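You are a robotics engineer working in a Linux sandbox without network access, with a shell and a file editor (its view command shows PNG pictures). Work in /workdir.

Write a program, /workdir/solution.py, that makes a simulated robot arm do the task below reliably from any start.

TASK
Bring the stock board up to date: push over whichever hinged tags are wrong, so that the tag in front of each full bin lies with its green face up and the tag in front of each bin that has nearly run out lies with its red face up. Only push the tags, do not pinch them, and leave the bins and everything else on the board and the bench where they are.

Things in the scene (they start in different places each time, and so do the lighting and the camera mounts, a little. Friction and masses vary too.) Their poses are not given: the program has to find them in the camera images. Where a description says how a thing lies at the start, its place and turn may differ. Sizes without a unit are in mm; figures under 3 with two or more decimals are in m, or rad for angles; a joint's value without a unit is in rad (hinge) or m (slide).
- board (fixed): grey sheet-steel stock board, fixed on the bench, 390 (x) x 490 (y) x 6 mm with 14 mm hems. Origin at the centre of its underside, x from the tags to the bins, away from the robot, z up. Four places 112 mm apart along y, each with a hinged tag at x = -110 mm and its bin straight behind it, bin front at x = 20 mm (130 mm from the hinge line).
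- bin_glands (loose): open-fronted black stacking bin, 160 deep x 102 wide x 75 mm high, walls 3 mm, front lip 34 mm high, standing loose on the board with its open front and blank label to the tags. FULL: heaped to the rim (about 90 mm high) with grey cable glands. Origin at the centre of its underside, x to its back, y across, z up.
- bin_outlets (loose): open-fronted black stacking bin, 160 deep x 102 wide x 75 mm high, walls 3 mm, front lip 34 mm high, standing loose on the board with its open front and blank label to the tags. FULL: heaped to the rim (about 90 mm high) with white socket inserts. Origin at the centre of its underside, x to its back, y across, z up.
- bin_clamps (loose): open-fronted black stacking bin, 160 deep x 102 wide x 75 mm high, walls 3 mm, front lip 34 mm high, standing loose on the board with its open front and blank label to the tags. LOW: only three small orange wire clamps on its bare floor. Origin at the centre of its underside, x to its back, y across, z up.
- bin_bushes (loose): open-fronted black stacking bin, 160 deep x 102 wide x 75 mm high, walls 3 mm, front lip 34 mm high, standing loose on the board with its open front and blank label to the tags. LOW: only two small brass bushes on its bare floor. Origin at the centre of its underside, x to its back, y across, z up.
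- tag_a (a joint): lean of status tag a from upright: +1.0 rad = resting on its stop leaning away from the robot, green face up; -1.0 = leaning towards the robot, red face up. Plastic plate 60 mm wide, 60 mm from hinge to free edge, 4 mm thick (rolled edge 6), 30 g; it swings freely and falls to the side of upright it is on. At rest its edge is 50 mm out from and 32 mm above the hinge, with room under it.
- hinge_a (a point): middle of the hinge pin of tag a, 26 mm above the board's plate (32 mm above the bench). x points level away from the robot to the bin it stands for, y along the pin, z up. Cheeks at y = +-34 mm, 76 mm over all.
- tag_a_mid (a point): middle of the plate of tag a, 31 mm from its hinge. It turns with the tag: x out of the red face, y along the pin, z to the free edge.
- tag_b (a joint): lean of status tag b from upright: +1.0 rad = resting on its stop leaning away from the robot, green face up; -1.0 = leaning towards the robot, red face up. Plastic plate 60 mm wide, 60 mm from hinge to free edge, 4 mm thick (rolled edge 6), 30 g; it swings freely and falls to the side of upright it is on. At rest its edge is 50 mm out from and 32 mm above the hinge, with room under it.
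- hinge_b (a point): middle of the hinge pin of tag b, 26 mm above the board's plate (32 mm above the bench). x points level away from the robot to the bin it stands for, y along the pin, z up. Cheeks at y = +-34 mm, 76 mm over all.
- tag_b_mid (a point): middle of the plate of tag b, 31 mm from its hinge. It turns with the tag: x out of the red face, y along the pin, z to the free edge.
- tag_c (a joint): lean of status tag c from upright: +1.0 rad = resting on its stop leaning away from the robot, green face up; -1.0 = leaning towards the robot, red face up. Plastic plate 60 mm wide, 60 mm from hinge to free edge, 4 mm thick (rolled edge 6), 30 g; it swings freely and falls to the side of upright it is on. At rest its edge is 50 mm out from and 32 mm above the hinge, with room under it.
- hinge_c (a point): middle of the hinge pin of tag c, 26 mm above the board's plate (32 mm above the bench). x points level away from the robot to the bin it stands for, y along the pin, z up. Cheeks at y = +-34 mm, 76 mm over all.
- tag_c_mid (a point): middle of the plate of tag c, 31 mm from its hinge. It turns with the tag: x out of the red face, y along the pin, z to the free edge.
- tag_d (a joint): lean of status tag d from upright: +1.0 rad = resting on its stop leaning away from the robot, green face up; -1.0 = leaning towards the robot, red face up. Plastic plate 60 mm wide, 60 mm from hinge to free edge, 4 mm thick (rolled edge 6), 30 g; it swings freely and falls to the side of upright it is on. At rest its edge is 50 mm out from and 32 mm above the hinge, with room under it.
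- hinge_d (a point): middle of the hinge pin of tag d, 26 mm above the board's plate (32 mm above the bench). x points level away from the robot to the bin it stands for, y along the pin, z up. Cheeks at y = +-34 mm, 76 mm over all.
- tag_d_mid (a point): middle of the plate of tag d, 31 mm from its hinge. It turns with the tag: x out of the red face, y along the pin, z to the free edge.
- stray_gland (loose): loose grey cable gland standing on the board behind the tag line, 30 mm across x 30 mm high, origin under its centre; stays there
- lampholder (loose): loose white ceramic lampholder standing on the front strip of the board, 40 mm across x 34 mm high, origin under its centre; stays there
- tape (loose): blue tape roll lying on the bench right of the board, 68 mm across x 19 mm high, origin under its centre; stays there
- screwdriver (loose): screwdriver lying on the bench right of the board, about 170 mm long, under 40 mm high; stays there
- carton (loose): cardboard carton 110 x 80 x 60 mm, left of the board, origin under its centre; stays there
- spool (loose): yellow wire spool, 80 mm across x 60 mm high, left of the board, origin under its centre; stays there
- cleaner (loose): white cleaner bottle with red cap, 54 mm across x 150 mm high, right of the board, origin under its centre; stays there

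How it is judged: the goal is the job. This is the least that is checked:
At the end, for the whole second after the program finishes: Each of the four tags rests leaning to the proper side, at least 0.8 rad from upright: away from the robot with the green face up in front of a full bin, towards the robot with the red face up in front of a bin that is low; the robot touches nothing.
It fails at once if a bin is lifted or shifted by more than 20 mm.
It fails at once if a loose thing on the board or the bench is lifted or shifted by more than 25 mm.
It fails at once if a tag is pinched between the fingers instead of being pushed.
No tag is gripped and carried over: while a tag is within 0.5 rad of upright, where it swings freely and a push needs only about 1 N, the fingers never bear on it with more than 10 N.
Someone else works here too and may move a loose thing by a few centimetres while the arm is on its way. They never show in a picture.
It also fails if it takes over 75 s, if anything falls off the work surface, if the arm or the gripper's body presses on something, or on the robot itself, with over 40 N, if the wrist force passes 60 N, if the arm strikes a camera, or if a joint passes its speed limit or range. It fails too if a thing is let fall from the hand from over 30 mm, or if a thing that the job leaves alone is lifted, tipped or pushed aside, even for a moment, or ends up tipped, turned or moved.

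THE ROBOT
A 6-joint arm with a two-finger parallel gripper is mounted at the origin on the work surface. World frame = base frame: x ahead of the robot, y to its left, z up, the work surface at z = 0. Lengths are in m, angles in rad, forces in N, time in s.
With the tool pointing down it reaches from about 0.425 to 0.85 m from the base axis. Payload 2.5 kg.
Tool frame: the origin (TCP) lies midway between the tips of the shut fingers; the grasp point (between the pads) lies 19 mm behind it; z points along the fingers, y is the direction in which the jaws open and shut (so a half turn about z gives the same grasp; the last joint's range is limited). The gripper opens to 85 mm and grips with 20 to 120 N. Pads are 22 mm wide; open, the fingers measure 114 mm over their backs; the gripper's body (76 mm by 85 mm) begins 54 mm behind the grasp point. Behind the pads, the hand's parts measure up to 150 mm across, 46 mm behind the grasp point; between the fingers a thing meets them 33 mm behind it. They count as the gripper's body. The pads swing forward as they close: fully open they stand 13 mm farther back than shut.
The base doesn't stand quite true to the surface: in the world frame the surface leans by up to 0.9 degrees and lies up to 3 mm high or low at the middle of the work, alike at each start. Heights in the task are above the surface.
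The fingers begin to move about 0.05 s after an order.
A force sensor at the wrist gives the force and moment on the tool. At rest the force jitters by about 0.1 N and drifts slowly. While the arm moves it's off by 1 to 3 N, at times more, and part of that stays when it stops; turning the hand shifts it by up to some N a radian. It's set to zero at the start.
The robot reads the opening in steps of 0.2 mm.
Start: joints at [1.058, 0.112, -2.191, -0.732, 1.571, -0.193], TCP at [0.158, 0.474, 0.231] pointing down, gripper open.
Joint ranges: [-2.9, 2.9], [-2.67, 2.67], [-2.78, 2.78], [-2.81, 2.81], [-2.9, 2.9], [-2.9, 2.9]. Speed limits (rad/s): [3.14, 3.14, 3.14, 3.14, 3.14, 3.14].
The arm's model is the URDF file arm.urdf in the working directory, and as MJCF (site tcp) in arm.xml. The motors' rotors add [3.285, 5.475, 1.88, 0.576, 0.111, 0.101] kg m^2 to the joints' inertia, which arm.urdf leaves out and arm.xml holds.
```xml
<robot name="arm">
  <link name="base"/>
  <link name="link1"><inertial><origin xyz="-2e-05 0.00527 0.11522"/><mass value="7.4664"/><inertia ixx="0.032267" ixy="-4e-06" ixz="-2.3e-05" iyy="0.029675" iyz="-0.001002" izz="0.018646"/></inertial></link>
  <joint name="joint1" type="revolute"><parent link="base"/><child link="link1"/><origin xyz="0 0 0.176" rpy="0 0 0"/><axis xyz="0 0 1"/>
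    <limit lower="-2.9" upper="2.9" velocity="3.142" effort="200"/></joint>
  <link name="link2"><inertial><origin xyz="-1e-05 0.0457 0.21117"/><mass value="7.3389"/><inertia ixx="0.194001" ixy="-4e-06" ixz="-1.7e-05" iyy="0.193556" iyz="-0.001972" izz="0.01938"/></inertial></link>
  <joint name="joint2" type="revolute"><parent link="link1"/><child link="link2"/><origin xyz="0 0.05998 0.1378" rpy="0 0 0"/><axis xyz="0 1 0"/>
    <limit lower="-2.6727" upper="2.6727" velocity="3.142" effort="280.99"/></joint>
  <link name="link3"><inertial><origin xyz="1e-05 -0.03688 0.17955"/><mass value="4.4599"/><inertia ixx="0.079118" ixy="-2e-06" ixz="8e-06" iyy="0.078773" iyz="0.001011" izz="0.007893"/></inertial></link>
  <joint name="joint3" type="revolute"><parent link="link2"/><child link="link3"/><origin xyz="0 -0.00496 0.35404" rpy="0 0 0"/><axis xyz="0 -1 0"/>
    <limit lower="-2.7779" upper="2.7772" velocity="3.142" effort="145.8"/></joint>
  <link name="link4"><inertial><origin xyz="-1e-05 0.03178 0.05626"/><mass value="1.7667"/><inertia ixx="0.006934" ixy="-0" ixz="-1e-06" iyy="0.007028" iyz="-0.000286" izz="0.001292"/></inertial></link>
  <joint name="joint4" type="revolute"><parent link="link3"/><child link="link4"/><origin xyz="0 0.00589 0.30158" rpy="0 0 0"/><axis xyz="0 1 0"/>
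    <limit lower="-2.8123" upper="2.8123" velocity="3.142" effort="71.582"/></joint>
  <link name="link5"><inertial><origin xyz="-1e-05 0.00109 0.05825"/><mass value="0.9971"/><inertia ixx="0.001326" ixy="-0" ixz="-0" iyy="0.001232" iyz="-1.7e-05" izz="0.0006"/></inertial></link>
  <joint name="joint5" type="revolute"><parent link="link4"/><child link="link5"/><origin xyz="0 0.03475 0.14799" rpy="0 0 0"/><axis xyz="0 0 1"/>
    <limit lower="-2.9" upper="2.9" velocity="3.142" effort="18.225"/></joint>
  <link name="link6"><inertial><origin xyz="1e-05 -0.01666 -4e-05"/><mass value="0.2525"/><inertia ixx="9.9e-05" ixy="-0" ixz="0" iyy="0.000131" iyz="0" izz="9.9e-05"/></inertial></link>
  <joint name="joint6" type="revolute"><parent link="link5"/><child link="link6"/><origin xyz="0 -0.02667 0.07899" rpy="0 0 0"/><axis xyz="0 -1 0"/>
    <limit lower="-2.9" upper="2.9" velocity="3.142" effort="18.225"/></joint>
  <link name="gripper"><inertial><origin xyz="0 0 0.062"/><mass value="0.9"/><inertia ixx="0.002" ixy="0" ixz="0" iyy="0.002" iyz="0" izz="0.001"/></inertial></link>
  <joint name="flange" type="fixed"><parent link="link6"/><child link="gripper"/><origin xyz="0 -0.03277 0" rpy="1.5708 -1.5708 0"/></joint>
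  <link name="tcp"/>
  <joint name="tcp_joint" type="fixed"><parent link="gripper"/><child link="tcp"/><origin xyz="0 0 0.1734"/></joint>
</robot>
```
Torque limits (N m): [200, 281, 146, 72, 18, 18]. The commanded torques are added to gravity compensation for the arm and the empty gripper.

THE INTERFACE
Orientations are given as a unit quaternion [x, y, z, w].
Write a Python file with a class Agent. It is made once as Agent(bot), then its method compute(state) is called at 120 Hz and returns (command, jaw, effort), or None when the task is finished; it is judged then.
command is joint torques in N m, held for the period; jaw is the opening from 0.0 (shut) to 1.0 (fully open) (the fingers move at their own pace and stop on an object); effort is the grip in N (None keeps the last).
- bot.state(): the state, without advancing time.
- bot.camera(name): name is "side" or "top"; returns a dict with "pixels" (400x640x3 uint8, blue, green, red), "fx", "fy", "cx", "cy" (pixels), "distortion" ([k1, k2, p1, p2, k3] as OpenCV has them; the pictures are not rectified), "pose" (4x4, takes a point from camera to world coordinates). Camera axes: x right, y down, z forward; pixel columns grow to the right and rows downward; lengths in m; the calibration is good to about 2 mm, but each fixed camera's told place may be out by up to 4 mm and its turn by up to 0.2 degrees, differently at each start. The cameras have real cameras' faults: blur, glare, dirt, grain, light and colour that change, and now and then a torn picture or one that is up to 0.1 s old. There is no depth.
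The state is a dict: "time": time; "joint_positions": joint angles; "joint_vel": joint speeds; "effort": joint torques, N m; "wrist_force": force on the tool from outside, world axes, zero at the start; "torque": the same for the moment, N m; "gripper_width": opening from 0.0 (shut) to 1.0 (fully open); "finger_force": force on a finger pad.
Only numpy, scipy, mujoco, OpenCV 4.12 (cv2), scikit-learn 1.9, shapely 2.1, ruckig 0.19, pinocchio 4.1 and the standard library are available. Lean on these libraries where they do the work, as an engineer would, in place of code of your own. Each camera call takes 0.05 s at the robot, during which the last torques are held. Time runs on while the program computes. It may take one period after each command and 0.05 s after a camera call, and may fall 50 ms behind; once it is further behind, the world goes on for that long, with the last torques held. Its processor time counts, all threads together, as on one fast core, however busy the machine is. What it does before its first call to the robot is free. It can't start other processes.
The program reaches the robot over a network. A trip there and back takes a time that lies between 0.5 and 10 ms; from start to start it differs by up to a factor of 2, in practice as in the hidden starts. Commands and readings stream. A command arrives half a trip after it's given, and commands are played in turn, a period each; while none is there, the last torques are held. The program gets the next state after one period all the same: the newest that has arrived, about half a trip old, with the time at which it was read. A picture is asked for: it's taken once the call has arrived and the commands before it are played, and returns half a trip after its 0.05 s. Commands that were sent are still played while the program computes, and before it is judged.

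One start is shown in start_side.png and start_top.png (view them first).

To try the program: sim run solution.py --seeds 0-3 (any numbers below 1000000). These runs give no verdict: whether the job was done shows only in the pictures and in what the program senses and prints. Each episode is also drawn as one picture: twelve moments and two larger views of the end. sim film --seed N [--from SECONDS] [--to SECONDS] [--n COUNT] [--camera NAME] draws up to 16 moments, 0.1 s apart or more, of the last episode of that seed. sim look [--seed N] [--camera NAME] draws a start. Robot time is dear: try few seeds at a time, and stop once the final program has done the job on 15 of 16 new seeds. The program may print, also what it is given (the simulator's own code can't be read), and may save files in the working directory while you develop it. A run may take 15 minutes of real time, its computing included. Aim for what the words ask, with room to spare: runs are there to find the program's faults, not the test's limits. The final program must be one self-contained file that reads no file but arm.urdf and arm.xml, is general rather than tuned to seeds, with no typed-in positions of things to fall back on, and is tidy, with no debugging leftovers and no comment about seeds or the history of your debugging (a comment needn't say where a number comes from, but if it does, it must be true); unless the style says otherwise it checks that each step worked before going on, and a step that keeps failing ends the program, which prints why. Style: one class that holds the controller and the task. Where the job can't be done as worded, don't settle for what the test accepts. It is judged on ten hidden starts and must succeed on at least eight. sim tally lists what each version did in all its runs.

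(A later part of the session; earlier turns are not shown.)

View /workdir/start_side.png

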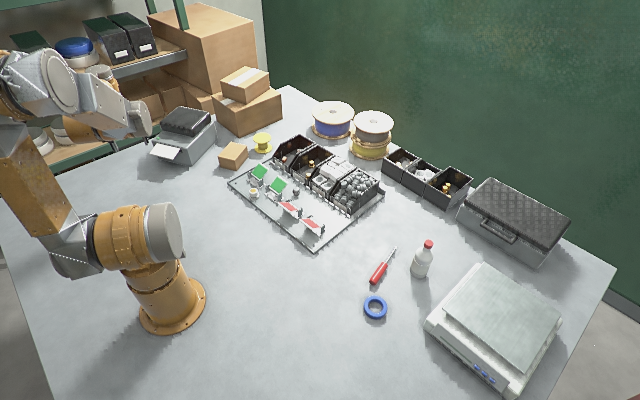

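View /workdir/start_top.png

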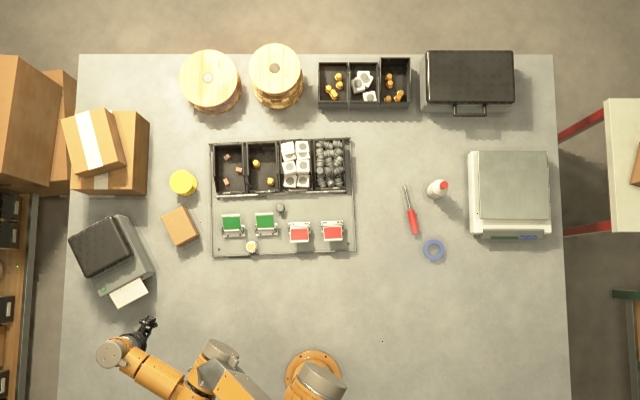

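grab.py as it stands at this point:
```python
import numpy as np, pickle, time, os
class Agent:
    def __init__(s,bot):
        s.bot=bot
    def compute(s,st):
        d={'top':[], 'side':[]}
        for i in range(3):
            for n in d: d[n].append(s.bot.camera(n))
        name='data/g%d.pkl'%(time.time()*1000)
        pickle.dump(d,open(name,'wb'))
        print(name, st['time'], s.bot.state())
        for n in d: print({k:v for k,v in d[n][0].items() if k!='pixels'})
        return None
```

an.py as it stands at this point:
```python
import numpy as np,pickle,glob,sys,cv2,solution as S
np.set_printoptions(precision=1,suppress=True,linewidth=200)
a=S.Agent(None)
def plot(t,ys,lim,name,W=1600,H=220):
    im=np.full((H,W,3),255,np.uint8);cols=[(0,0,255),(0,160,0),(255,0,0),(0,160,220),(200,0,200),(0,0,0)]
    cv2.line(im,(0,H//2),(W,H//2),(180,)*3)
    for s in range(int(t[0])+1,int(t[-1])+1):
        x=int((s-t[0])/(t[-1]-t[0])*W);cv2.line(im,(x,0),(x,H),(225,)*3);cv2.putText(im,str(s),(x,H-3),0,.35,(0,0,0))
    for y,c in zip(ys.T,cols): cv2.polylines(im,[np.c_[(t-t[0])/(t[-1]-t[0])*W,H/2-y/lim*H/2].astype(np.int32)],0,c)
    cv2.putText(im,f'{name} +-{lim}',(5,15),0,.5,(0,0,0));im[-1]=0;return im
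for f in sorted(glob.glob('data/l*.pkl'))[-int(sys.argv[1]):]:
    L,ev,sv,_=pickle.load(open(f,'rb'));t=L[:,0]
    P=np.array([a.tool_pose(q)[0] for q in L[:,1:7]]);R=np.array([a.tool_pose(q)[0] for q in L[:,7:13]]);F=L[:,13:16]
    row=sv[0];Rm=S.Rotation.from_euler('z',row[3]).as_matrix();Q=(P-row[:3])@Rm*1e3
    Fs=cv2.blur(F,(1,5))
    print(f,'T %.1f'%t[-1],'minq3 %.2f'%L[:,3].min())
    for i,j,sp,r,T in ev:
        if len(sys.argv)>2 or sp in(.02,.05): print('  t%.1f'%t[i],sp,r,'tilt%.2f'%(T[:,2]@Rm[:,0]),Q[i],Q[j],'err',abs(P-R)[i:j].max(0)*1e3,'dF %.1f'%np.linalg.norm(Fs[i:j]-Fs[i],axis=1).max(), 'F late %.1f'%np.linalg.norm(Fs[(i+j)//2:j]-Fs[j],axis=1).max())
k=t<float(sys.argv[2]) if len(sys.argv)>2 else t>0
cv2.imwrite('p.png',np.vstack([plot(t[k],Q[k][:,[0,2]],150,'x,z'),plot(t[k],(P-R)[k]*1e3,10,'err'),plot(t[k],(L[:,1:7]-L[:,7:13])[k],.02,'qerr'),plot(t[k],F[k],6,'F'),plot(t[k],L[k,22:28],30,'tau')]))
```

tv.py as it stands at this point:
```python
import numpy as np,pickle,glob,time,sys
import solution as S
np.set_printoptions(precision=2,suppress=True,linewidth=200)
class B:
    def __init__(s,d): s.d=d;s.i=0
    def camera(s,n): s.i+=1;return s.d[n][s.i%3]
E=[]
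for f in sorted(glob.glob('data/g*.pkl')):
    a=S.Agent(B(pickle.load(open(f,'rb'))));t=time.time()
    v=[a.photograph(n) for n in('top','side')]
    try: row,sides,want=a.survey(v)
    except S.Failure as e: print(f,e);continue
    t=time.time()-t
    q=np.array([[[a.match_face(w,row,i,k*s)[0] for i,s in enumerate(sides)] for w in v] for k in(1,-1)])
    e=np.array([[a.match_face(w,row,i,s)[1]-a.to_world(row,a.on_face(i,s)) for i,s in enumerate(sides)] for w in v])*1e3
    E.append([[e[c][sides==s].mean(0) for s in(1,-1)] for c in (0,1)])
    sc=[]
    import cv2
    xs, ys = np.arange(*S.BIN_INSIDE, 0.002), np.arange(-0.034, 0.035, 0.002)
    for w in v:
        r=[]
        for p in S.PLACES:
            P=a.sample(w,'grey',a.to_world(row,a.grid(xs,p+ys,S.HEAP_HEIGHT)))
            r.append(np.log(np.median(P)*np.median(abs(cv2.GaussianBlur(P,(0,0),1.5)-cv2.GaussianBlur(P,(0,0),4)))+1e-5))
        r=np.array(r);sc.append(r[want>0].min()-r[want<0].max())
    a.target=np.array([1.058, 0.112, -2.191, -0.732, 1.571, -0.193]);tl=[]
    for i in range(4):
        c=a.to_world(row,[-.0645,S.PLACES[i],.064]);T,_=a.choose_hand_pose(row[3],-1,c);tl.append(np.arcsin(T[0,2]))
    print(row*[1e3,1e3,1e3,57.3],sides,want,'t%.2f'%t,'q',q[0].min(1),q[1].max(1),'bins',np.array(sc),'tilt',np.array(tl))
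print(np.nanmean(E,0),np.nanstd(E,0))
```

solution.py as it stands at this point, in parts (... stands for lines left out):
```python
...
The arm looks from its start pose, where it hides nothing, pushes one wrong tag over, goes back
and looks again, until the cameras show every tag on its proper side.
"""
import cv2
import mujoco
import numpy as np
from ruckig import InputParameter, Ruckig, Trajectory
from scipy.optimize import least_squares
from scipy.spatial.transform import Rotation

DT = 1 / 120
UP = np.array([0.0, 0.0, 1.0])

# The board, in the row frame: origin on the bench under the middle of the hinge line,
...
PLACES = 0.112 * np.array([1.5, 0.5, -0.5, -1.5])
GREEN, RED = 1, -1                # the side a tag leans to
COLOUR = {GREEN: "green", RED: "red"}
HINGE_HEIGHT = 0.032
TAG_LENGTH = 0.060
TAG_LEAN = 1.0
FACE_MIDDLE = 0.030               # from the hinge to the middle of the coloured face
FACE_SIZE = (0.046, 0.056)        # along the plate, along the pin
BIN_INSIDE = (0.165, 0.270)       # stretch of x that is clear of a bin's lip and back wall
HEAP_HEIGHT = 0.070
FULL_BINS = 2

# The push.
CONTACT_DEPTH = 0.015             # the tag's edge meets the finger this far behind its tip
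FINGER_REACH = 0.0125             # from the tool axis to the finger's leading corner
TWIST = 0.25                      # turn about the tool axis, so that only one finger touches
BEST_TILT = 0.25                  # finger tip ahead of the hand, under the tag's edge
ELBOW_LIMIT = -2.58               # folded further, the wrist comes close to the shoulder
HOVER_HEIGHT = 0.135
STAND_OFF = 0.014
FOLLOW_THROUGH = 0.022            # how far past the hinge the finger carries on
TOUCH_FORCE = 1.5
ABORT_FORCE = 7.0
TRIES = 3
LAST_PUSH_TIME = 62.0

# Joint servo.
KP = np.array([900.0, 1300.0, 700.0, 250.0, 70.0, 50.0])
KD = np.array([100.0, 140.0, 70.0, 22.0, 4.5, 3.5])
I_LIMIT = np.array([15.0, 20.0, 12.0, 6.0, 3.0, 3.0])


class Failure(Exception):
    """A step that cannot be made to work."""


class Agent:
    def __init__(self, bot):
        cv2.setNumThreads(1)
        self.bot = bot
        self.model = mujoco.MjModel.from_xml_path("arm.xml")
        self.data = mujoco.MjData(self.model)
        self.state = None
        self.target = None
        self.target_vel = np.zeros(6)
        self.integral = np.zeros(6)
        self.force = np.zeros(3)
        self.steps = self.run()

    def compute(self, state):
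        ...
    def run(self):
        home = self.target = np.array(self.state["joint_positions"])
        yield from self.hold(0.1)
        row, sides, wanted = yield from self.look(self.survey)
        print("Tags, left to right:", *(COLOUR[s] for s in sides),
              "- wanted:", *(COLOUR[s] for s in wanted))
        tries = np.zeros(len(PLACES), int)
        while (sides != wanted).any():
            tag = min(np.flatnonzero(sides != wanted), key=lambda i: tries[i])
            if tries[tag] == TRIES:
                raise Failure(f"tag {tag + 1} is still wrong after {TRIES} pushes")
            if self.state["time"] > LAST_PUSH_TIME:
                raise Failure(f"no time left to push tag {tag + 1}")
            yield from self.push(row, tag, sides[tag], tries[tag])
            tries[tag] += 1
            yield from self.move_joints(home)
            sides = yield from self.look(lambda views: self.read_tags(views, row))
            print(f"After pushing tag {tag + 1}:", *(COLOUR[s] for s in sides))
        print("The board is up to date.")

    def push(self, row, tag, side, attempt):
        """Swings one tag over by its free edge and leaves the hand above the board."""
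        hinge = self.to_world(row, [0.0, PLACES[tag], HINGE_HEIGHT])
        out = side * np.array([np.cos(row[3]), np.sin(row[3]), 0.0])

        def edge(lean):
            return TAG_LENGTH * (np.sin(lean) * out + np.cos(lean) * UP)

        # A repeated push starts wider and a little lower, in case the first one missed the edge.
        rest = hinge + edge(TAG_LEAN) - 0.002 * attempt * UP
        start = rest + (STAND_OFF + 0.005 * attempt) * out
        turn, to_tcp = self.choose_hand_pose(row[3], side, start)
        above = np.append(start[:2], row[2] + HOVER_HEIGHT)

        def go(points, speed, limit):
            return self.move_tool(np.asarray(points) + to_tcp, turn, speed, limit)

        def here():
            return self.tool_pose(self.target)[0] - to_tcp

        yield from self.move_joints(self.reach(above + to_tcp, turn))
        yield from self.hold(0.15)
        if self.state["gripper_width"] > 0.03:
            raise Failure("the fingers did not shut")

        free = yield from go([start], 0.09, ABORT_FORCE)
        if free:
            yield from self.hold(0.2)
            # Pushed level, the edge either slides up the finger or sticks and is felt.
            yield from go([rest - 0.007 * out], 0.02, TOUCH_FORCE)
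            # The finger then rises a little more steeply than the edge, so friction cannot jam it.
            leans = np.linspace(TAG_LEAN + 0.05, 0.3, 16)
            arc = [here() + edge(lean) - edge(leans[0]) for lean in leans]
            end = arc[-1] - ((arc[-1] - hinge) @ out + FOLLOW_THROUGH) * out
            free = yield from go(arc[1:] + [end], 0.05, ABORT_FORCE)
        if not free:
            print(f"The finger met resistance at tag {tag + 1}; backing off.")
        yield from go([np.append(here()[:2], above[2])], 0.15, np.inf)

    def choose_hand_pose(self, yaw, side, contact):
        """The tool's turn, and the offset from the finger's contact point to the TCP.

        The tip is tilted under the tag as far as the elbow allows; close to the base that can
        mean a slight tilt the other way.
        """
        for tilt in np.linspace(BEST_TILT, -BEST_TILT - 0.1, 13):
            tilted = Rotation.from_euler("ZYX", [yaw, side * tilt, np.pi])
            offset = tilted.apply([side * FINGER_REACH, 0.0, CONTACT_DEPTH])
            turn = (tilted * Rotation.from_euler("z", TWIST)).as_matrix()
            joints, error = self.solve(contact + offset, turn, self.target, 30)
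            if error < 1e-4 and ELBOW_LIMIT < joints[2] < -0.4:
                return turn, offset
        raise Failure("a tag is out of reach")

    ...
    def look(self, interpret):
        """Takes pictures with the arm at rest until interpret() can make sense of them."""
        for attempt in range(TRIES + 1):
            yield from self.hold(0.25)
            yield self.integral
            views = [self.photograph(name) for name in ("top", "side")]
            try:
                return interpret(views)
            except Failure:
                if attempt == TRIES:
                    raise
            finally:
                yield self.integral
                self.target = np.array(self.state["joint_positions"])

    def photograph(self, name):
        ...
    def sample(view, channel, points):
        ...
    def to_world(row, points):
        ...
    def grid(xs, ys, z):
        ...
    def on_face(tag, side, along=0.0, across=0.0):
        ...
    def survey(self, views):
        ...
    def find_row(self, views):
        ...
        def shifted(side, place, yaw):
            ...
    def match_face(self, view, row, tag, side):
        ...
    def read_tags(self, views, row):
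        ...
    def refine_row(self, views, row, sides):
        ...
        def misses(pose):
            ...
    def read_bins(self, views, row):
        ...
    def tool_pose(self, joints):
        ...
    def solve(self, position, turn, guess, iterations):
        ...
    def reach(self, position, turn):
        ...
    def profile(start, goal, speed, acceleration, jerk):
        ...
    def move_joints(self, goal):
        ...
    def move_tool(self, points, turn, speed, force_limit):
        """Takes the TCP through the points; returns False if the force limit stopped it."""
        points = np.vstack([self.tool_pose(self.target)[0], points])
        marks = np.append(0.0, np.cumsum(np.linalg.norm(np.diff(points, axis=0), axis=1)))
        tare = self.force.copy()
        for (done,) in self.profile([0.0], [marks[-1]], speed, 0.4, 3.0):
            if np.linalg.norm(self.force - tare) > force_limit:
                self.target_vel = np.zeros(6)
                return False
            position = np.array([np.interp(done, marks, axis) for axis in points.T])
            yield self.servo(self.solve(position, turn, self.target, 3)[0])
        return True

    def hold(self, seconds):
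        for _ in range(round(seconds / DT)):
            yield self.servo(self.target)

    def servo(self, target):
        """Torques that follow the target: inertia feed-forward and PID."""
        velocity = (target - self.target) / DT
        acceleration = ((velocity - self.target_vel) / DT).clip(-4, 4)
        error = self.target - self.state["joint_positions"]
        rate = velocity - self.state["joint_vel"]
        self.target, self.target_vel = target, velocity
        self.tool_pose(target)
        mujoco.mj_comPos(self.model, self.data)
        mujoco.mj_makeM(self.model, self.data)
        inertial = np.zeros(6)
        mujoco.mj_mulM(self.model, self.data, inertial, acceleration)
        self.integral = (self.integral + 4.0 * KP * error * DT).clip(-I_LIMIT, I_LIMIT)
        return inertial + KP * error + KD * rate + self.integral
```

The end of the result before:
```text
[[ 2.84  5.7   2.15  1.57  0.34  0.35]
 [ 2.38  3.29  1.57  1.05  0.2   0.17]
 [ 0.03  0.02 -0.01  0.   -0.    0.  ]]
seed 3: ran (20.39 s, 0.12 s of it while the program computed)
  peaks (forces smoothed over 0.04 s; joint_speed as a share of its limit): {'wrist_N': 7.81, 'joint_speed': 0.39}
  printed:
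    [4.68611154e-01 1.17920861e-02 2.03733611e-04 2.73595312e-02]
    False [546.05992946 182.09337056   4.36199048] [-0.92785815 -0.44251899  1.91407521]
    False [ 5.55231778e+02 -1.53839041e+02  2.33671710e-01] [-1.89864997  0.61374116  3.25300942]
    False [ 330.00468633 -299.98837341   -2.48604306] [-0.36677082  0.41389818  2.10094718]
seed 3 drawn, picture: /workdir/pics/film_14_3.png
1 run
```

```bash
cd /workdir; python - <<'E'
s=open('solution.py').read()
def rep(a,b):
    global s
    assert s.count(a)==1,a
    s=s.replace(a,b)
rep("from scipy.optimize","from scipy.interpolate import PchipInterpolator\nfrom scipy.optimize")
rep("CONTACT_DEPTH = 0.015             # the tag's edge meets the finger this far behind its tip",
    "DIP = 0.015                       # finger below the tag's edge; still above the loose things")
rep("BEST_TILT = 0.25                  # finger tip ahead of the hand, under the tag's edge",
    "TILTS = np.arange(0.15, -0.5, -0.025)   # best first; positive puts the tip ahead of the hand")
rep("TOUCH_FORCE = 1.5","TOUCH_FORCE = 2.0")
rep("I_LIMIT = np","DRY_FRICTION = np.array([2.3, 4.6, 1.7, 1.25, 0.27, 0.27])\nVISCOUS_FRICTION = np.array([2.4, 3.3, 1.6, 1.0, 0.2, 0.2])\nI_LIMIT = np")
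rep("        self.force = np.zeros(3)\n","        self.force = np.zeros(3)\n        self.tare = np.zeros(3)\n")
rep("        yield from self.hold(0.1)\n","")
rep('''        # A repeated push starts wider and a little lower, in case the first one missed the edge.
        rest = hinge + edge(TAG_LEAN) - 0.002 * attempt * UP
        start = rest + (STAND_OFF + 0.005 * attempt) * out
''','''        # A repeated push allows for a greater error in the tag's place.
        extra = 0.004 * attempt
        rest = hinge + edge(TAG_LEAN)
        start = rest + (STAND_OFF + extra) * out
''')
rep("self.hold(0.15)","self.settle()")
rep("self.hold(0.2)\n","self.settle()\n")
rep("go([rest - 0.007 * out], 0.02, TOUCH_FORCE)","go([rest - (FEEL_BEYOND + extra) * out], 0.015, TOUCH_FORCE)")
rep("FOLLOW_THROUGH = 0.022 ","FEEL_BEYOND = 0.007               # how far past the edge's expected place the finger feels for it\nFOLLOW_THROUGH = 0.022 ")
rep("@ out + FOLLOW_THROUGH)","@ out + FOLLOW_THROUGH + extra)")
rep("mean a slight tilt","mean a tilt")
rep("np.linspace(BEST_TILT, -BEST_TILT - 0.1, 13)","TILTS")
rep('''            offset = tilted.apply([side * FINGER_REACH, 0.0, CONTACT_DEPTH])
''','''            depth = (DIP - 2 * FINGER_REACH * max(np.sin(tilt), 0.0)) / np.cos(tilt)
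            offset = tilted.apply([side * FINGER_REACH, 0.0, depth])
''')
rep('''        for attempt in range(TRIES + 1):
            yield from self.hold(0.25)
            yield self.integral
            views = [self.photograph(name) for name in ("top", "side")]
            try:
                return interpret(views)
            except Failure:
                if attempt == TRIES:
                    raise
            finally:
                yield self.integral
                self.target = np.array(self.state["joint_positions"])
''','''        for _ in range(LOOKS):
            yield from self.settle()
            # The servo cannot run meanwhile: the arm rests on its gravity compensation.
            yield np.zeros(6)
            try:
                result = interpret([self.photograph(name) for name in ("top", "side")])
            except Failure as failure:
                result = failure
            yield np.zeros(6)
            self.target, self.integral = np.array(self.state["joint_positions"]), np.zeros(6)
            if not isinstance(result, Failure):
                return result
        raise result
''')
rep("TRIES = 3\n","\nTRIES = 3\nLOOKS = 6\n")
rep('''        tare = self.force.copy()
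''','''        path = PchipInterpolator(marks, points)
''')
rep("self.force - tare","self.force - self.tare")
rep('''            position = np.array([np.interp(done, marks, axis) for axis in points.T])
            yield self.servo(self.solve(position, turn''','''            yield self.servo(self.solve(path(done), turn''')
rep('''    def hold(self, seconds):
        for _ in range(round(seconds / DT)):
            yield self.servo(self.target)
''','''    def settle(self):
        """Holds still for a moment and takes the force sensor's zero."""
        forces = []
        for _ in range(30):
            yield self.servo(self.target)
            forces.append(self.state["wrist_force"])
        self.tare = np.mean(forces[10:], axis=0)
''')
rep("inertia feed-forward and PID","inertia and friction feed-forward, and PID")
rep("        return inertial + KP","        friction = DRY_FRICTION * np.tanh(velocity / 0.004) + VISCOUS_FRICTION * velocity\n        return inertial + friction + KP")
open('solution.py','w').write(s)
E
sed -i 's/sp in(.02,.05)/sp in(.015,.05)/' an.py
sim run grab.py --seeds 12-39 | grep -E "data/|^seed" | cut -c1-28 | paste - - > map.txt; sed -i 's/    print(row\*/    print(f[-9:-4],row*/' tv.py; python tv.py; cat map.txt
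```

```text
35701 [461.24  -3.73  -0.81   9.1 ] [-1  1  1 -1] [-1  1 -1  1] t0.50 q [0.98 0.96] [0.2  0.16] bins [1.82 2.59] tilt [-0.17 -0.22 -0.12  0.15]
37797 [447.65  72.27  -0.38 -10.23] [-1 -1  1  1] [ 1  1 -1 -1] t0.49 q [0.98 0.97] [0.09 0.23] bins [0.77 2.79] tilt [ 0.15 -0.1  -0.27 -0.3 ]
44376 [464.43 -49.43   0.44  -8.44] [ 1 -1 -1  1] [-1  1  1 -1] t0.37 q [0.98 0.98] [0.12 0.12] bins [1.46 2.69] tilt [ 0.05 -0.15 -0.17 -0.05]
47161 [468.49  11.77   0.21   1.54] [ 1 -1 -1  1] [-1  1 -1  1] t0.37 q [0.98 0.97] [0.01 0.24] bins [1.91 2.68] tilt [ 0.   -0.15 -0.15  0.  ]
47305 [492.03  16.7    0.38  -8.85] [ 1  1 -1 -1] [-1 -1  1  1] t0.37 q [0.98 0.97] [0.01 0.43] bins [1.34 1.97] tilt [ 0.15  0.05 -0.1  -0.07]
47747 [490.52  59.33   0.54  -4.85] [-1  1 -1  1] [ 1 -1  1 -1] t0.47 q [0.98 0.92] [0.15 0.05] bins [1.82 2.83] tilt [ 0.15  0.07 -0.07 -0.07]
52584 [464.38  19.91   1.14  -2.79] [ 1  1 -1 -1] [ 1 -1  1 -1] t0.47 q [0.98 0.98] [0.06 0.17] bins [1.75 2.34] tilt [ 0.1  -0.12 -0.17 -0.1 ]
55093 [502.58   9.61   0.67  -5.55] [ 1  1 -1 -1] [-1  1 -1  1] t0.47 q [0.98 0.97] [0.16 0.01] bins [1.11 2.34] tilt [ 0.15  0.07 -0.02  0.07]
55632 [434.26  76.56  -0.36   5.77] [ 1 -1  1 -1] [-1  1 -1  1] t0.47 q [0.98 0.98] [0.02 0.  ] bins [2.05 2.73] tilt [-0.07 -0.22 -0.27 -0.2 ]
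56342 [498.72   2.77  -0.14   5.47] [-1  1 -1  1] [ 1 -1  1 -1] t0.47 q [0.97 0.95] [0.01 0.03] bins [0.23 3.07] tilt [ 0.07 -0.02  0.02  0.15]
60205 [494.09 -20.38   0.65  -7.56] [ 1 -1 -1  1] [-1  1 -1  1] t0.48 q [0.98 0.98] [0.   0.18] bins [1.35 2.63] tilt [ 0.15  0.   -0.05  0.05]
61910 [465.8  -23.58   0.8   -9.36] [ 1 -1 -1  1] [-1  1  1 -1] t0.41 q [0.36 0.98] [0.08 0.  ] bins [0.52 2.69] tilt [ 0.15 -0.12 -0.17 -0.12]
08205 [504.83 -12.21  -0.17   7.29] [-1 -1  1  1] [ 1  1 -1 -1] t0.43 q [0.98 0.96] [0.12 0.25] bins [1.07 2.25] tilt [ 0.05 -0.02  0.1   0.15]
08375 [459.98  -2.97  -0.05  -6.71] [-1  1  1 -1] [ 1 -1 -1  1] t0.42 q [0.98 0.98] [0.02 0.03] bins [1.76 2.18] tilt [ 0.1  -0.15 -0.2  -0.15]
08868 [487.15 132.91  -0.01  -5.14] [ 1  1 -1 -1] [ 1 -1  1 -1] t0.41 q [0.98 0.97] [0.05 0.21] bins [1.58 3.48] tilt [ 0.15  0.15 -0.07 -0.15]
08949 [478.3    8.92  -0.27  -9.55] [-1  1  1 -1] [ 1 -1 -1  1] t0.38 q [0.98 0.98] [0.07 0.08] bins [1.48 2.45] tilt [ 0.15 -0.05 -0.15 -0.12]
18697 [500.95 -29.04   0.15  -2.78] [-1 -1  1  1] [-1  1 -1  1] t0.41 q [0.98 0.96] [0.48 0.37] bins [1.91 2.12] tilt [0.15 0.   0.02 0.15]
19618 [483.71 -45.54  -0.05  -9.05] [ 1  1 -1 -1] [ 1 -1 -1  1] t0.39 q [0.98 0.98] [0.09 0.03] bins [1.85 2.11] tilt [ 0.15 -0.05 -0.1   0.02]
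19935 [ 429.76 -106.45    0.59   -3.26] [-1  1  1 -1] [ 1 -1 -1  1] t0.38 q [0.98 0.99] [0.04 0.  ] bins [1.45 2.  ] tilt [-0.25 -0.27 -0.2  -0.05]
20376 [483.25   3.75   0.62  -8.71] [ 1 -1  1 -1] [-1  1 -1  1] t0.37 q [0.95 0.98] [0.   0.06] bins [-0.03  1.8 ] tilt [ 0.15 -0.02 -0.12 -0.07]
27564 [473.91 111.68  -1.17  -8.72] [ 1 -1  1 -1] [ 1  1 -1 -1] t0.41 q [0.98 0.97] [0.03 0.17] bins [0.8  2.05] tilt [ 0.15  0.15 -0.15 -0.22]
28005 [479.38 -36.36   0.39   0.41] [ 1 -1  1 -1] [ 1  1 -1 -1] t0.40 q [0.98 0.97] [0.02 0.03] bins [1.37 2.37] tilt [-0.02 -0.12 -0.07  0.15]
28276 [479.1  -49.12  -0.31  -8.02] [ 1 -1  1 -1] [-1  1  1 -1] t0.39 q [0.98 0.98] [0.02 0.18] bins [1.3  2.79] tilt [ 0.15 -0.07 -0.1   0.02]
28746 [470.71  56.76   0.38   2.95] [ 1  1 -1 -1] [ 1 -1 -1  1] t0.41 q [0.94 0.98] [0.2  0.02] bins [1.02 2.41] tilt [ 0.15 -0.1  -0.15 -0.05]
35134 [461.36 -75.71  -0.89   0.06] [ 1 -1 -1  1] [-1 -1  1  1] t0.51 q [0.98 0.98] [0.   0.01] bins [1.52 3.53] tilt [-0.15 -0.2  -0.1   0.05]
36431 [468.41 -12.54   0.48   3.86] [-1  1 -1  1] [ 1  1 -1 -1] t0.36 q [0.98 0.61] [0.28 0.43] bins [2.03 1.28] tilt [-0.1  -0.17 -0.12  0.12]
36706 [441.65 -45.81   0.9   -2.84] [ 1 -1  1 -1] [-1  1 -1  1] t0.39 q [0.98 0.98] [0.04 0.03] bins [1.79 2.21] tilt [-0.15 -0.25 -0.22 -0.07]
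38139 [455.91 -81.53  -0.17  -3.79] [ 1 -1 -1  1] [-1  1  1 -1] t0.39 q [0.97 0.97] [0.   0.08] bins [1.49 2.58] tilt [-0.12 -0.2  -0.15  0.  ]
43113 [477.39 -45.46  -0.14  -9.58] [-1  1 -1  1] [ 1 -1  1 -1] t0.39 q [0.98 0.98] [0.04 0.05] bins [1.55 2.42] tilt [ 0.15 -0.07 -0.12 -0.02]
45101 [448.68 -79.86   0.29   1.93] [ 1  1 -1 -1] [-1  1  1 -1] t0.37 q [0.98 0.99] [0.02 0.2 ] bins [2.26 2.18] tilt [-0.22 -0.25 -0.15  0.02]
45650 [464.83  47.19  -0.12  -4.97] [-1  1  1 -1] [ 1 -1 -1  1] t0.39 q [0.98 0.97] [0.09 0.36] bins [1.53 2.91] tilt [ 0.15 -0.1  -0.2  -0.17]
47134 [493.57  24.75  -0.86  -0.23] [ 1  1 -1 -1] [-1 -1  1  1] t0.42 q [0.98 0.91] [0.18 0.09] bins [1.41 1.79] tilt [ 0.15  0.   -0.05  0.1 ]
50371 [458.99  -0.95   0.22  -3.76] [ 1 -1  1 -1] [-1  1 -1  1] t0.49 q [0.98 0.97] [0.41 0.44] bins [1.36 3.18] tilt [ 0.02 -0.17 -0.2  -0.1 ]
52903 [464.53  14.51  -0.28  -5.19] [ 1 -1  1 -1] [-1  1 -1  1] t0.49 q [0.99 0.97] [0.02 0.21] bins [1.1  2.74] tilt [ 0.15 -0.12 -0.2  -0.12]
53649 [446.77 -10.76   0.52   2.99] [ 1 -1  1 -1] [-1  1 -1  1] t0.49 q [0.98 0.98] [0.06 0.03] bins [1.8  2.32] tilt [-0.17 -0.25 -0.22 -0.02]
54965 [459.6  -67.57  -0.78   8.95] [-1 -1  1  1] [ 1  1 -1 -1] t0.43 q [0.98 0.97] [0.   0.12] bins [1.69 2.25] tilt [-0.25 -0.22 -0.07  0.12]
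58768 [444.66 102.24   1.09  -2.11] [-1  1 -1  1] [ 1 -1  1 -1] t0.48 q [0.98 0.96] [0.01 0.01] bins [1.51 2.44] tilt [ 0.15 -0.12 -0.25 -0.25]
60754 [485.68  46.08   0.35   4.2 ] [-1  1 -1  1] [ 1 -1  1 -1] t0.39 q [0.97 0.92] [0.25 0.43] bins [1.16 3.06] tilt [ 0.15 -0.05 -0.07  0.1 ]
61315 [426.3    1.3    0.55   2.67] [-1  1  1 -1] [-1 -1  1  1] t0.49 q [0.98 0.97] [0.26 0.4 ] bins [1.62 2.32] tilt [-0.22 -0.3  -0.3  -0.17]
62290 [477.04   7.38   0.07  -4.09] [-1  1  1 -1] [-1 -1  1  1] t0.50 q [0.97 0.97] [0.06 0.23] bins [1.54 2.3 ] tilt [ 0.15 -0.07 -0.12 -0.05]
[[[ 0.06 -0.18  0.06]
  [ 0.21 -0.4  -0.16]]

 [[ 0.29  0.91  0.14]
  [-0.44 -0.09  0.31]]] [[[1.96 1.76 1.24]
  [2.02 1.7  1.28]]

 [[1.85 2.73 1.16]
  [3.67 3.41 2.29]]]
seed 12: ran (1.63 s)	    data/g1799215708375.pkl 
seed 13: ran (1.62 s)	    data/g1799215708868.pkl 
seed 14: ran (1.62 s)	    data/g1799215708205.pkl 
seed 15: ran (1.62 s)	    data/g1799215708949.pkl 
seed 16: ran (1.62 s)	    data/g1799215719935.pkl 
seed 17: ran (1.62 s)	    data/g1799215718697.pkl 
seed 18: ran (1.62 s)	    data/g1799215720376.pkl 
seed 19: ran (1.63 s)	    data/g1799215719618.pkl 
seed 20: ran (1.62 s)	    data/g1799215728005.pkl 
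seed 21: ran (1.62 s)	    data/g1799215727564.pkl 
seed 22: ran (1.63 s)	    data/g1799215728746.pkl 
seed 23: ran (1.62 s)	    data/g1799215728276.pkl 
seed 24: ran (1.62 s)	    data/g1799215735134.pkl 
seed 25: ran (1.62 s)	    data/g1799215736706.pkl 
seed 26: ran (1.62 s)	    data/g1799215736431.pkl 
seed 27: ran (1.63 s)	    data/g1799215738139.pkl 
seed 28: ran (1.62 s)	    data/g1799215743113.pkl 
seed 29: ran (1.62 s)	    data/g1799215745650.pkl 
seed 30: ran (1.63 s)	    data/g1799215745101.pkl 
seed 31: ran (1.62 s)	    data/g1799215747134.pkl 
seed 32: ran (1.62 s)	    data/g1799215750371.pkl 
seed 33: ran (1.62 s)	    data/g1799215752903.pkl 
seed 34: ran (1.62 s)	    data/g1799215753649.pkl 
seed 35: ran (1.63 s)	    data/g1799215754965.pkl 
seed 36: ran (1.62 s)	    data/g1799215758768.pkl 
seed 37: ran (1.63 s)	    data/g1799215760754.pkl 
seed 38: ran (1.63 s)	    data/g1799215761315.pkl 
seed 39: ran (1.63 s)	    data/g1799215762290.pkl
```

```bash
cd /workdir; cat > mont.py <<'E'
import numpy as np,pickle,glob,cv2,solution as S
class B:
    def __init__(s,d): s.d=d;s.i=0
    def camera(s,n): s.i+=1;return s.d[n][s.i%3]
o=[]
for f in sorted(glob.glob('data/g*.pkl'))[12:]:
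    a=S.Agent(B(pickle.load(open(f,'rb'))));v=[a.photograph(n) for n in('top','side')];row,sides,want=a.survey(v)
    im=a.sample(v[0],'pixels',a.to_world(row,a.grid(np.arange(.32,-.13,-.0018),np.arange(.27,-.27,-.0018),.04))).copy()
    for i,p in enumerate(S.PLACES):
        for y,s in((8,want[i]),(240,sides[i])): cv2.circle(im,(int((.27-p)/.0018),y),7,(0,200,0) if s>0 else (0,0,255),-1)
    o.append(im)
cv2.imwrite('m.png',np.vstack([np.hstack(o[i:i+4]) for i in range(0,28,4)]))
E
python mont.py; cat solution.py devtail.py > dev.py; for s in 8 11 16 35; do sim run dev.py --seeds $s & done; wait; python an.py 4
```

View /workdir/m.png

View /workdir/p.png

```text
seed 35: ran (41.75 s, 0.4 s of it while the program computed)
  peaks (forces smoothed over 0.04 s; joint_speed as a share of its limit): {'wrist_N': 3.48, 'joint_speed': 0.42}
  printed:
    [ 0.46  -0.067 -0.001  0.158]
    Tags, left to right: red red green green - wanted: green green red red
    After pushing tag 1: green red green green
    After pushing tag 2: green green green green
    After pushing tag 3: green green red green
    After pushing tag 4: green green red red
    The board is up to date.
    data/l1799215859160.pkl
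seed 16: ran (42.27 s, 0.23 s of it while the program computed)
  peaks (forces smoothed over 0.04 s; joint_speed as a share of its limit): {'wrist_N': 3.56, 'joint_speed': 0.42}
  printed:
    [ 0.43  -0.106  0.001 -0.057]
    Tags, left to right: red green green red - wanted: green red red green
    After pushing tag 1: green green green red
    After pushing tag 2: green red green red
    After pushing tag 3: green red red red
    After pushing tag 4: green red red green
    The board is up to date.
    data/l1799215861904.pkl
seed 8: ran (39.93 s, 0.17 s of it while the program computed)
  peaks (forces smoothed over 0.04 s; joint_speed as a share of its limit): {'wrist_N': 3.62, 'joint_speed': 0.42}
  printed:
    [ 0.434  0.076 -0.     0.099]
    Tags, left to right: green red green red - wanted: red green red green
    After pushing tag 1: red red green red
    After pushing tag 2: red green green red
    After pushing tag 3: red green red red
    After pushing tag 4: red green red green
    The board is up to date.
    data/l1799215861859.pkl
seed 35 drawn, picture: /workdir/pics/film_45_35.png
1 run
seed 11: ran (41.35 s, 0.14 s of it while the program computed)
  peaks (forces smoothed over 0.04 s; joint_speed as a share of its limit): {'wrist_N': 3.15, 'joint_speed': 0.42}
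  printed:
    [ 0.465 -0.024  0.001 -0.171]
    Tags, left to right: green red red green - wanted: red green green red
    After pushing tag 1: red red red green
    After pushing tag 2: red green red green
    After pushing tag 3: red green green green
    After pushing tag 4: red green green red
    The board is up to date.
    data/l1799215864658.pkl
seed 16 drawn, picture: /workdir/pics/film_46_16.png
1 run
seed 8 drawn, picture: /workdir/pics/film_44_8.png
1 run
seed 11 drawn, picture: /workdir/pics/film_43_11.png
1 run
data/l1799215859160.pkl T 40.4 minq3 -2.57
  t4.2 0.015 False tilt-0.25 [-80.1 167.7  53.1] [-65.  167.6  52.4] err [0.5 1.1 0.8] dF 2.8 F late 3.4
  t5.4 0.05 True tilt-0.25 [-65.  167.6  52.4] [  5.7 167.9  79.9] err [1.4 0.6 1.2] dF 3.9 F late 1.4
  t13.7 0.015 False tilt-0.22 [-79.8  55.6  52.9] [-64.   55.9  52. ] err [0.7 1.3 0.7] dF 2.8 F late 3.4
  t14.9 0.05 True tilt-0.22 [-64.   55.9  52. ] [ 6.1 56.  79.6] err [1.4 0.5 1.2] dF 3.9 F late 1.7
  t23.4 0.015 True tilt-0.15 [ 75.5 -56.3  52. ] [ 54.1 -55.8  51.2] err [1.2 1.  1.9] dF 1.1 F late 0.6
  t24.9 0.05 True tilt-0.15 [ 54.1 -55.8  51.2] [-11.  -56.   78.8] err [0.9 0.3 0.6] dF 1.4 F late 1.4
  t33.7 0.015 True tilt-0.15 [  75.4 -168.2   52. ] [  54.1 -167.9   51.2] err [1.4 0.9 2.1] dF 1.3 F late 0.9
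  t35.2 0.05 True tilt-0.15 [  54.1 -167.9   51.2] [ -11.  -167.9   78.8] err [0.9 0.4 0.7] dF 1.2 F late 1.2
data/l1799215861859.pkl T 38.6 minq3 -2.58
  t3.8 0.015 True tilt-0.15 [ 75.6 168.   52. ] [ 54.1 168.   51.2] err [0.7 1.3 1.9] dF 0.7 F late 0.8
  t5.4 0.05 True tilt-0.15 [ 54.1 168.   51.2] [-11.  168.   78.8] err [0.7 0.5 0.7] dF 1.3 F late 1.1
  t13.1 0.015 False tilt-0.22 [-79.7  55.9  52.8] [-66.4  55.7  52.1] err [0.7 0.3 0.8] dF 2.5 F late 3.0
  t14.1 0.05 True tilt-0.22 [-66.4  55.7  52.1] [ 6.1 55.9 79.6] err [1.2 0.7 1.2] dF 3.8 F late 1.2
  t22.3 0.015 True tilt-0.15 [ 75.6 -56.4  52. ] [ 54.  -56.   51.2] err [0.9 0.7 1.8] dF 1.0 F late 0.6
  t23.8 0.05 True tilt-0.15 [ 54.  -56.   51.2] [-11.1 -55.9  78.8] err [0.8 0.3 0.7] dF 1.6 F late 1.6
  t32.3 0.015 False tilt-0.20 [ -79.3 -168.    52.6] [ -64.4 -168.4   51.7] err [0.7 1.3 0.7] dF 3.1 F late 3.5
  t33.5 0.05 True tilt-0.20 [ -64.4 -168.4   51.7] [   6.4 -168.    79.3] err [1.6 0.7 1.4] dF 3.8 F late 1.5
data/l1799215861904.pkl T 41.0 minq3 -2.57
  t4.1 0.015 False tilt-0.25 [-80.2 168.   52.9] [-65.9 167.7  52.3] err [0.5 0.3 0.5] dF 2.9 F late 3.7
  t5.2 0.05 True tilt-0.25 [-65.9 167.7  52.3] [  5.8 167.8  80. ] err [1.3 0.5 1.1] dF 3.9 F late 1.0
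  t13.6 0.015 True tilt-0.15 [75.5 55.8 51.8] [54.  56.  51.2] err [1.  0.4 1.6] dF 0.7 F late 0.6
  t15.1 0.05 True tilt-0.15 [54.  56.  51.2] [-11.2  56.   78.7] err [0.6 0.4 0.7] dF 1.2 F late 1.1
  t23.7 0.015 True tilt-0.15 [ 75.5 -56.2  51.9] [ 54.1 -55.8  51.2] err [1.2 0.5 1.7] dF 1.1 F late 0.9
  t25.3 0.05 True tilt-0.15 [ 54.1 -55.8  51.2] [-11.1 -55.9  78.7] err [0.6 0.3 0.7] dF 1.2 F late 1.3
  t34.4 0.015 False tilt-0.05 [ -77.9 -167.9   50.3] [ -62.2 -168.2   49.7] err [0.7 1.7 1.2] dF 2.7 F late 3.4
  t35.5 0.05 True tilt-0.05 [ -62.2 -168.2   49.7] [   8.6 -168.    77.5] err [1.6 0.3 1.7] dF 3.9 F late 1.3
data/l1799215864658.pkl T 40.0 minq3 -2.58
  t3.9 0.015 True tilt-0.15 [ 75.6 167.9  51.9] [ 54.1 167.9  51.2] err [0.9 1.1 2. ] dF 0.8 F late 0.8
  t5.5 0.05 True tilt-0.15 [ 54.1 167.9  51.2] [-11.1 167.9  78.7] err [0.7 0.5 0.7] dF 1.2 F late 1.1
  t13.5 0.015 False tilt-0.12 [-78.4  55.9  51.5] [-61.5  56.2  50.7] err [0.4 0.4 0.7] dF 2.6 F late 3.2
  t14.8 0.05 True tilt-0.12 [-61.5  56.2  50.7] [ 7.5 56.2 78.4] err [1.3 0.4 1.4] dF 3.8 F late 1.2
  t23.3 0.015 False tilt-0.17 [-79.1 -56.1  52.1] [-61.7 -56.4  51.4] err [0.7 0.7 0.5] dF 2.7 F late 3.2
  t24.5 0.05 True tilt-0.17 [-61.7 -56.4  51.4] [  6.8 -56.1  79.1] err [1.3 0.4 1.1] dF 3.6 F late 1.2
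  t33.3 0.015 True tilt-0.15 [  75.5 -168.2   51.9] [  54.2 -167.9   51.2] err [1.2 0.4 1.8] dF 0.9 F late 0.6
  t34.8 0.05 True tilt-0.15 [  54.2 -167.9   51.2] [ -11.1 -167.9   78.7] err [0.5 0.7 0.6] dF 1.3 F late 1.5
```

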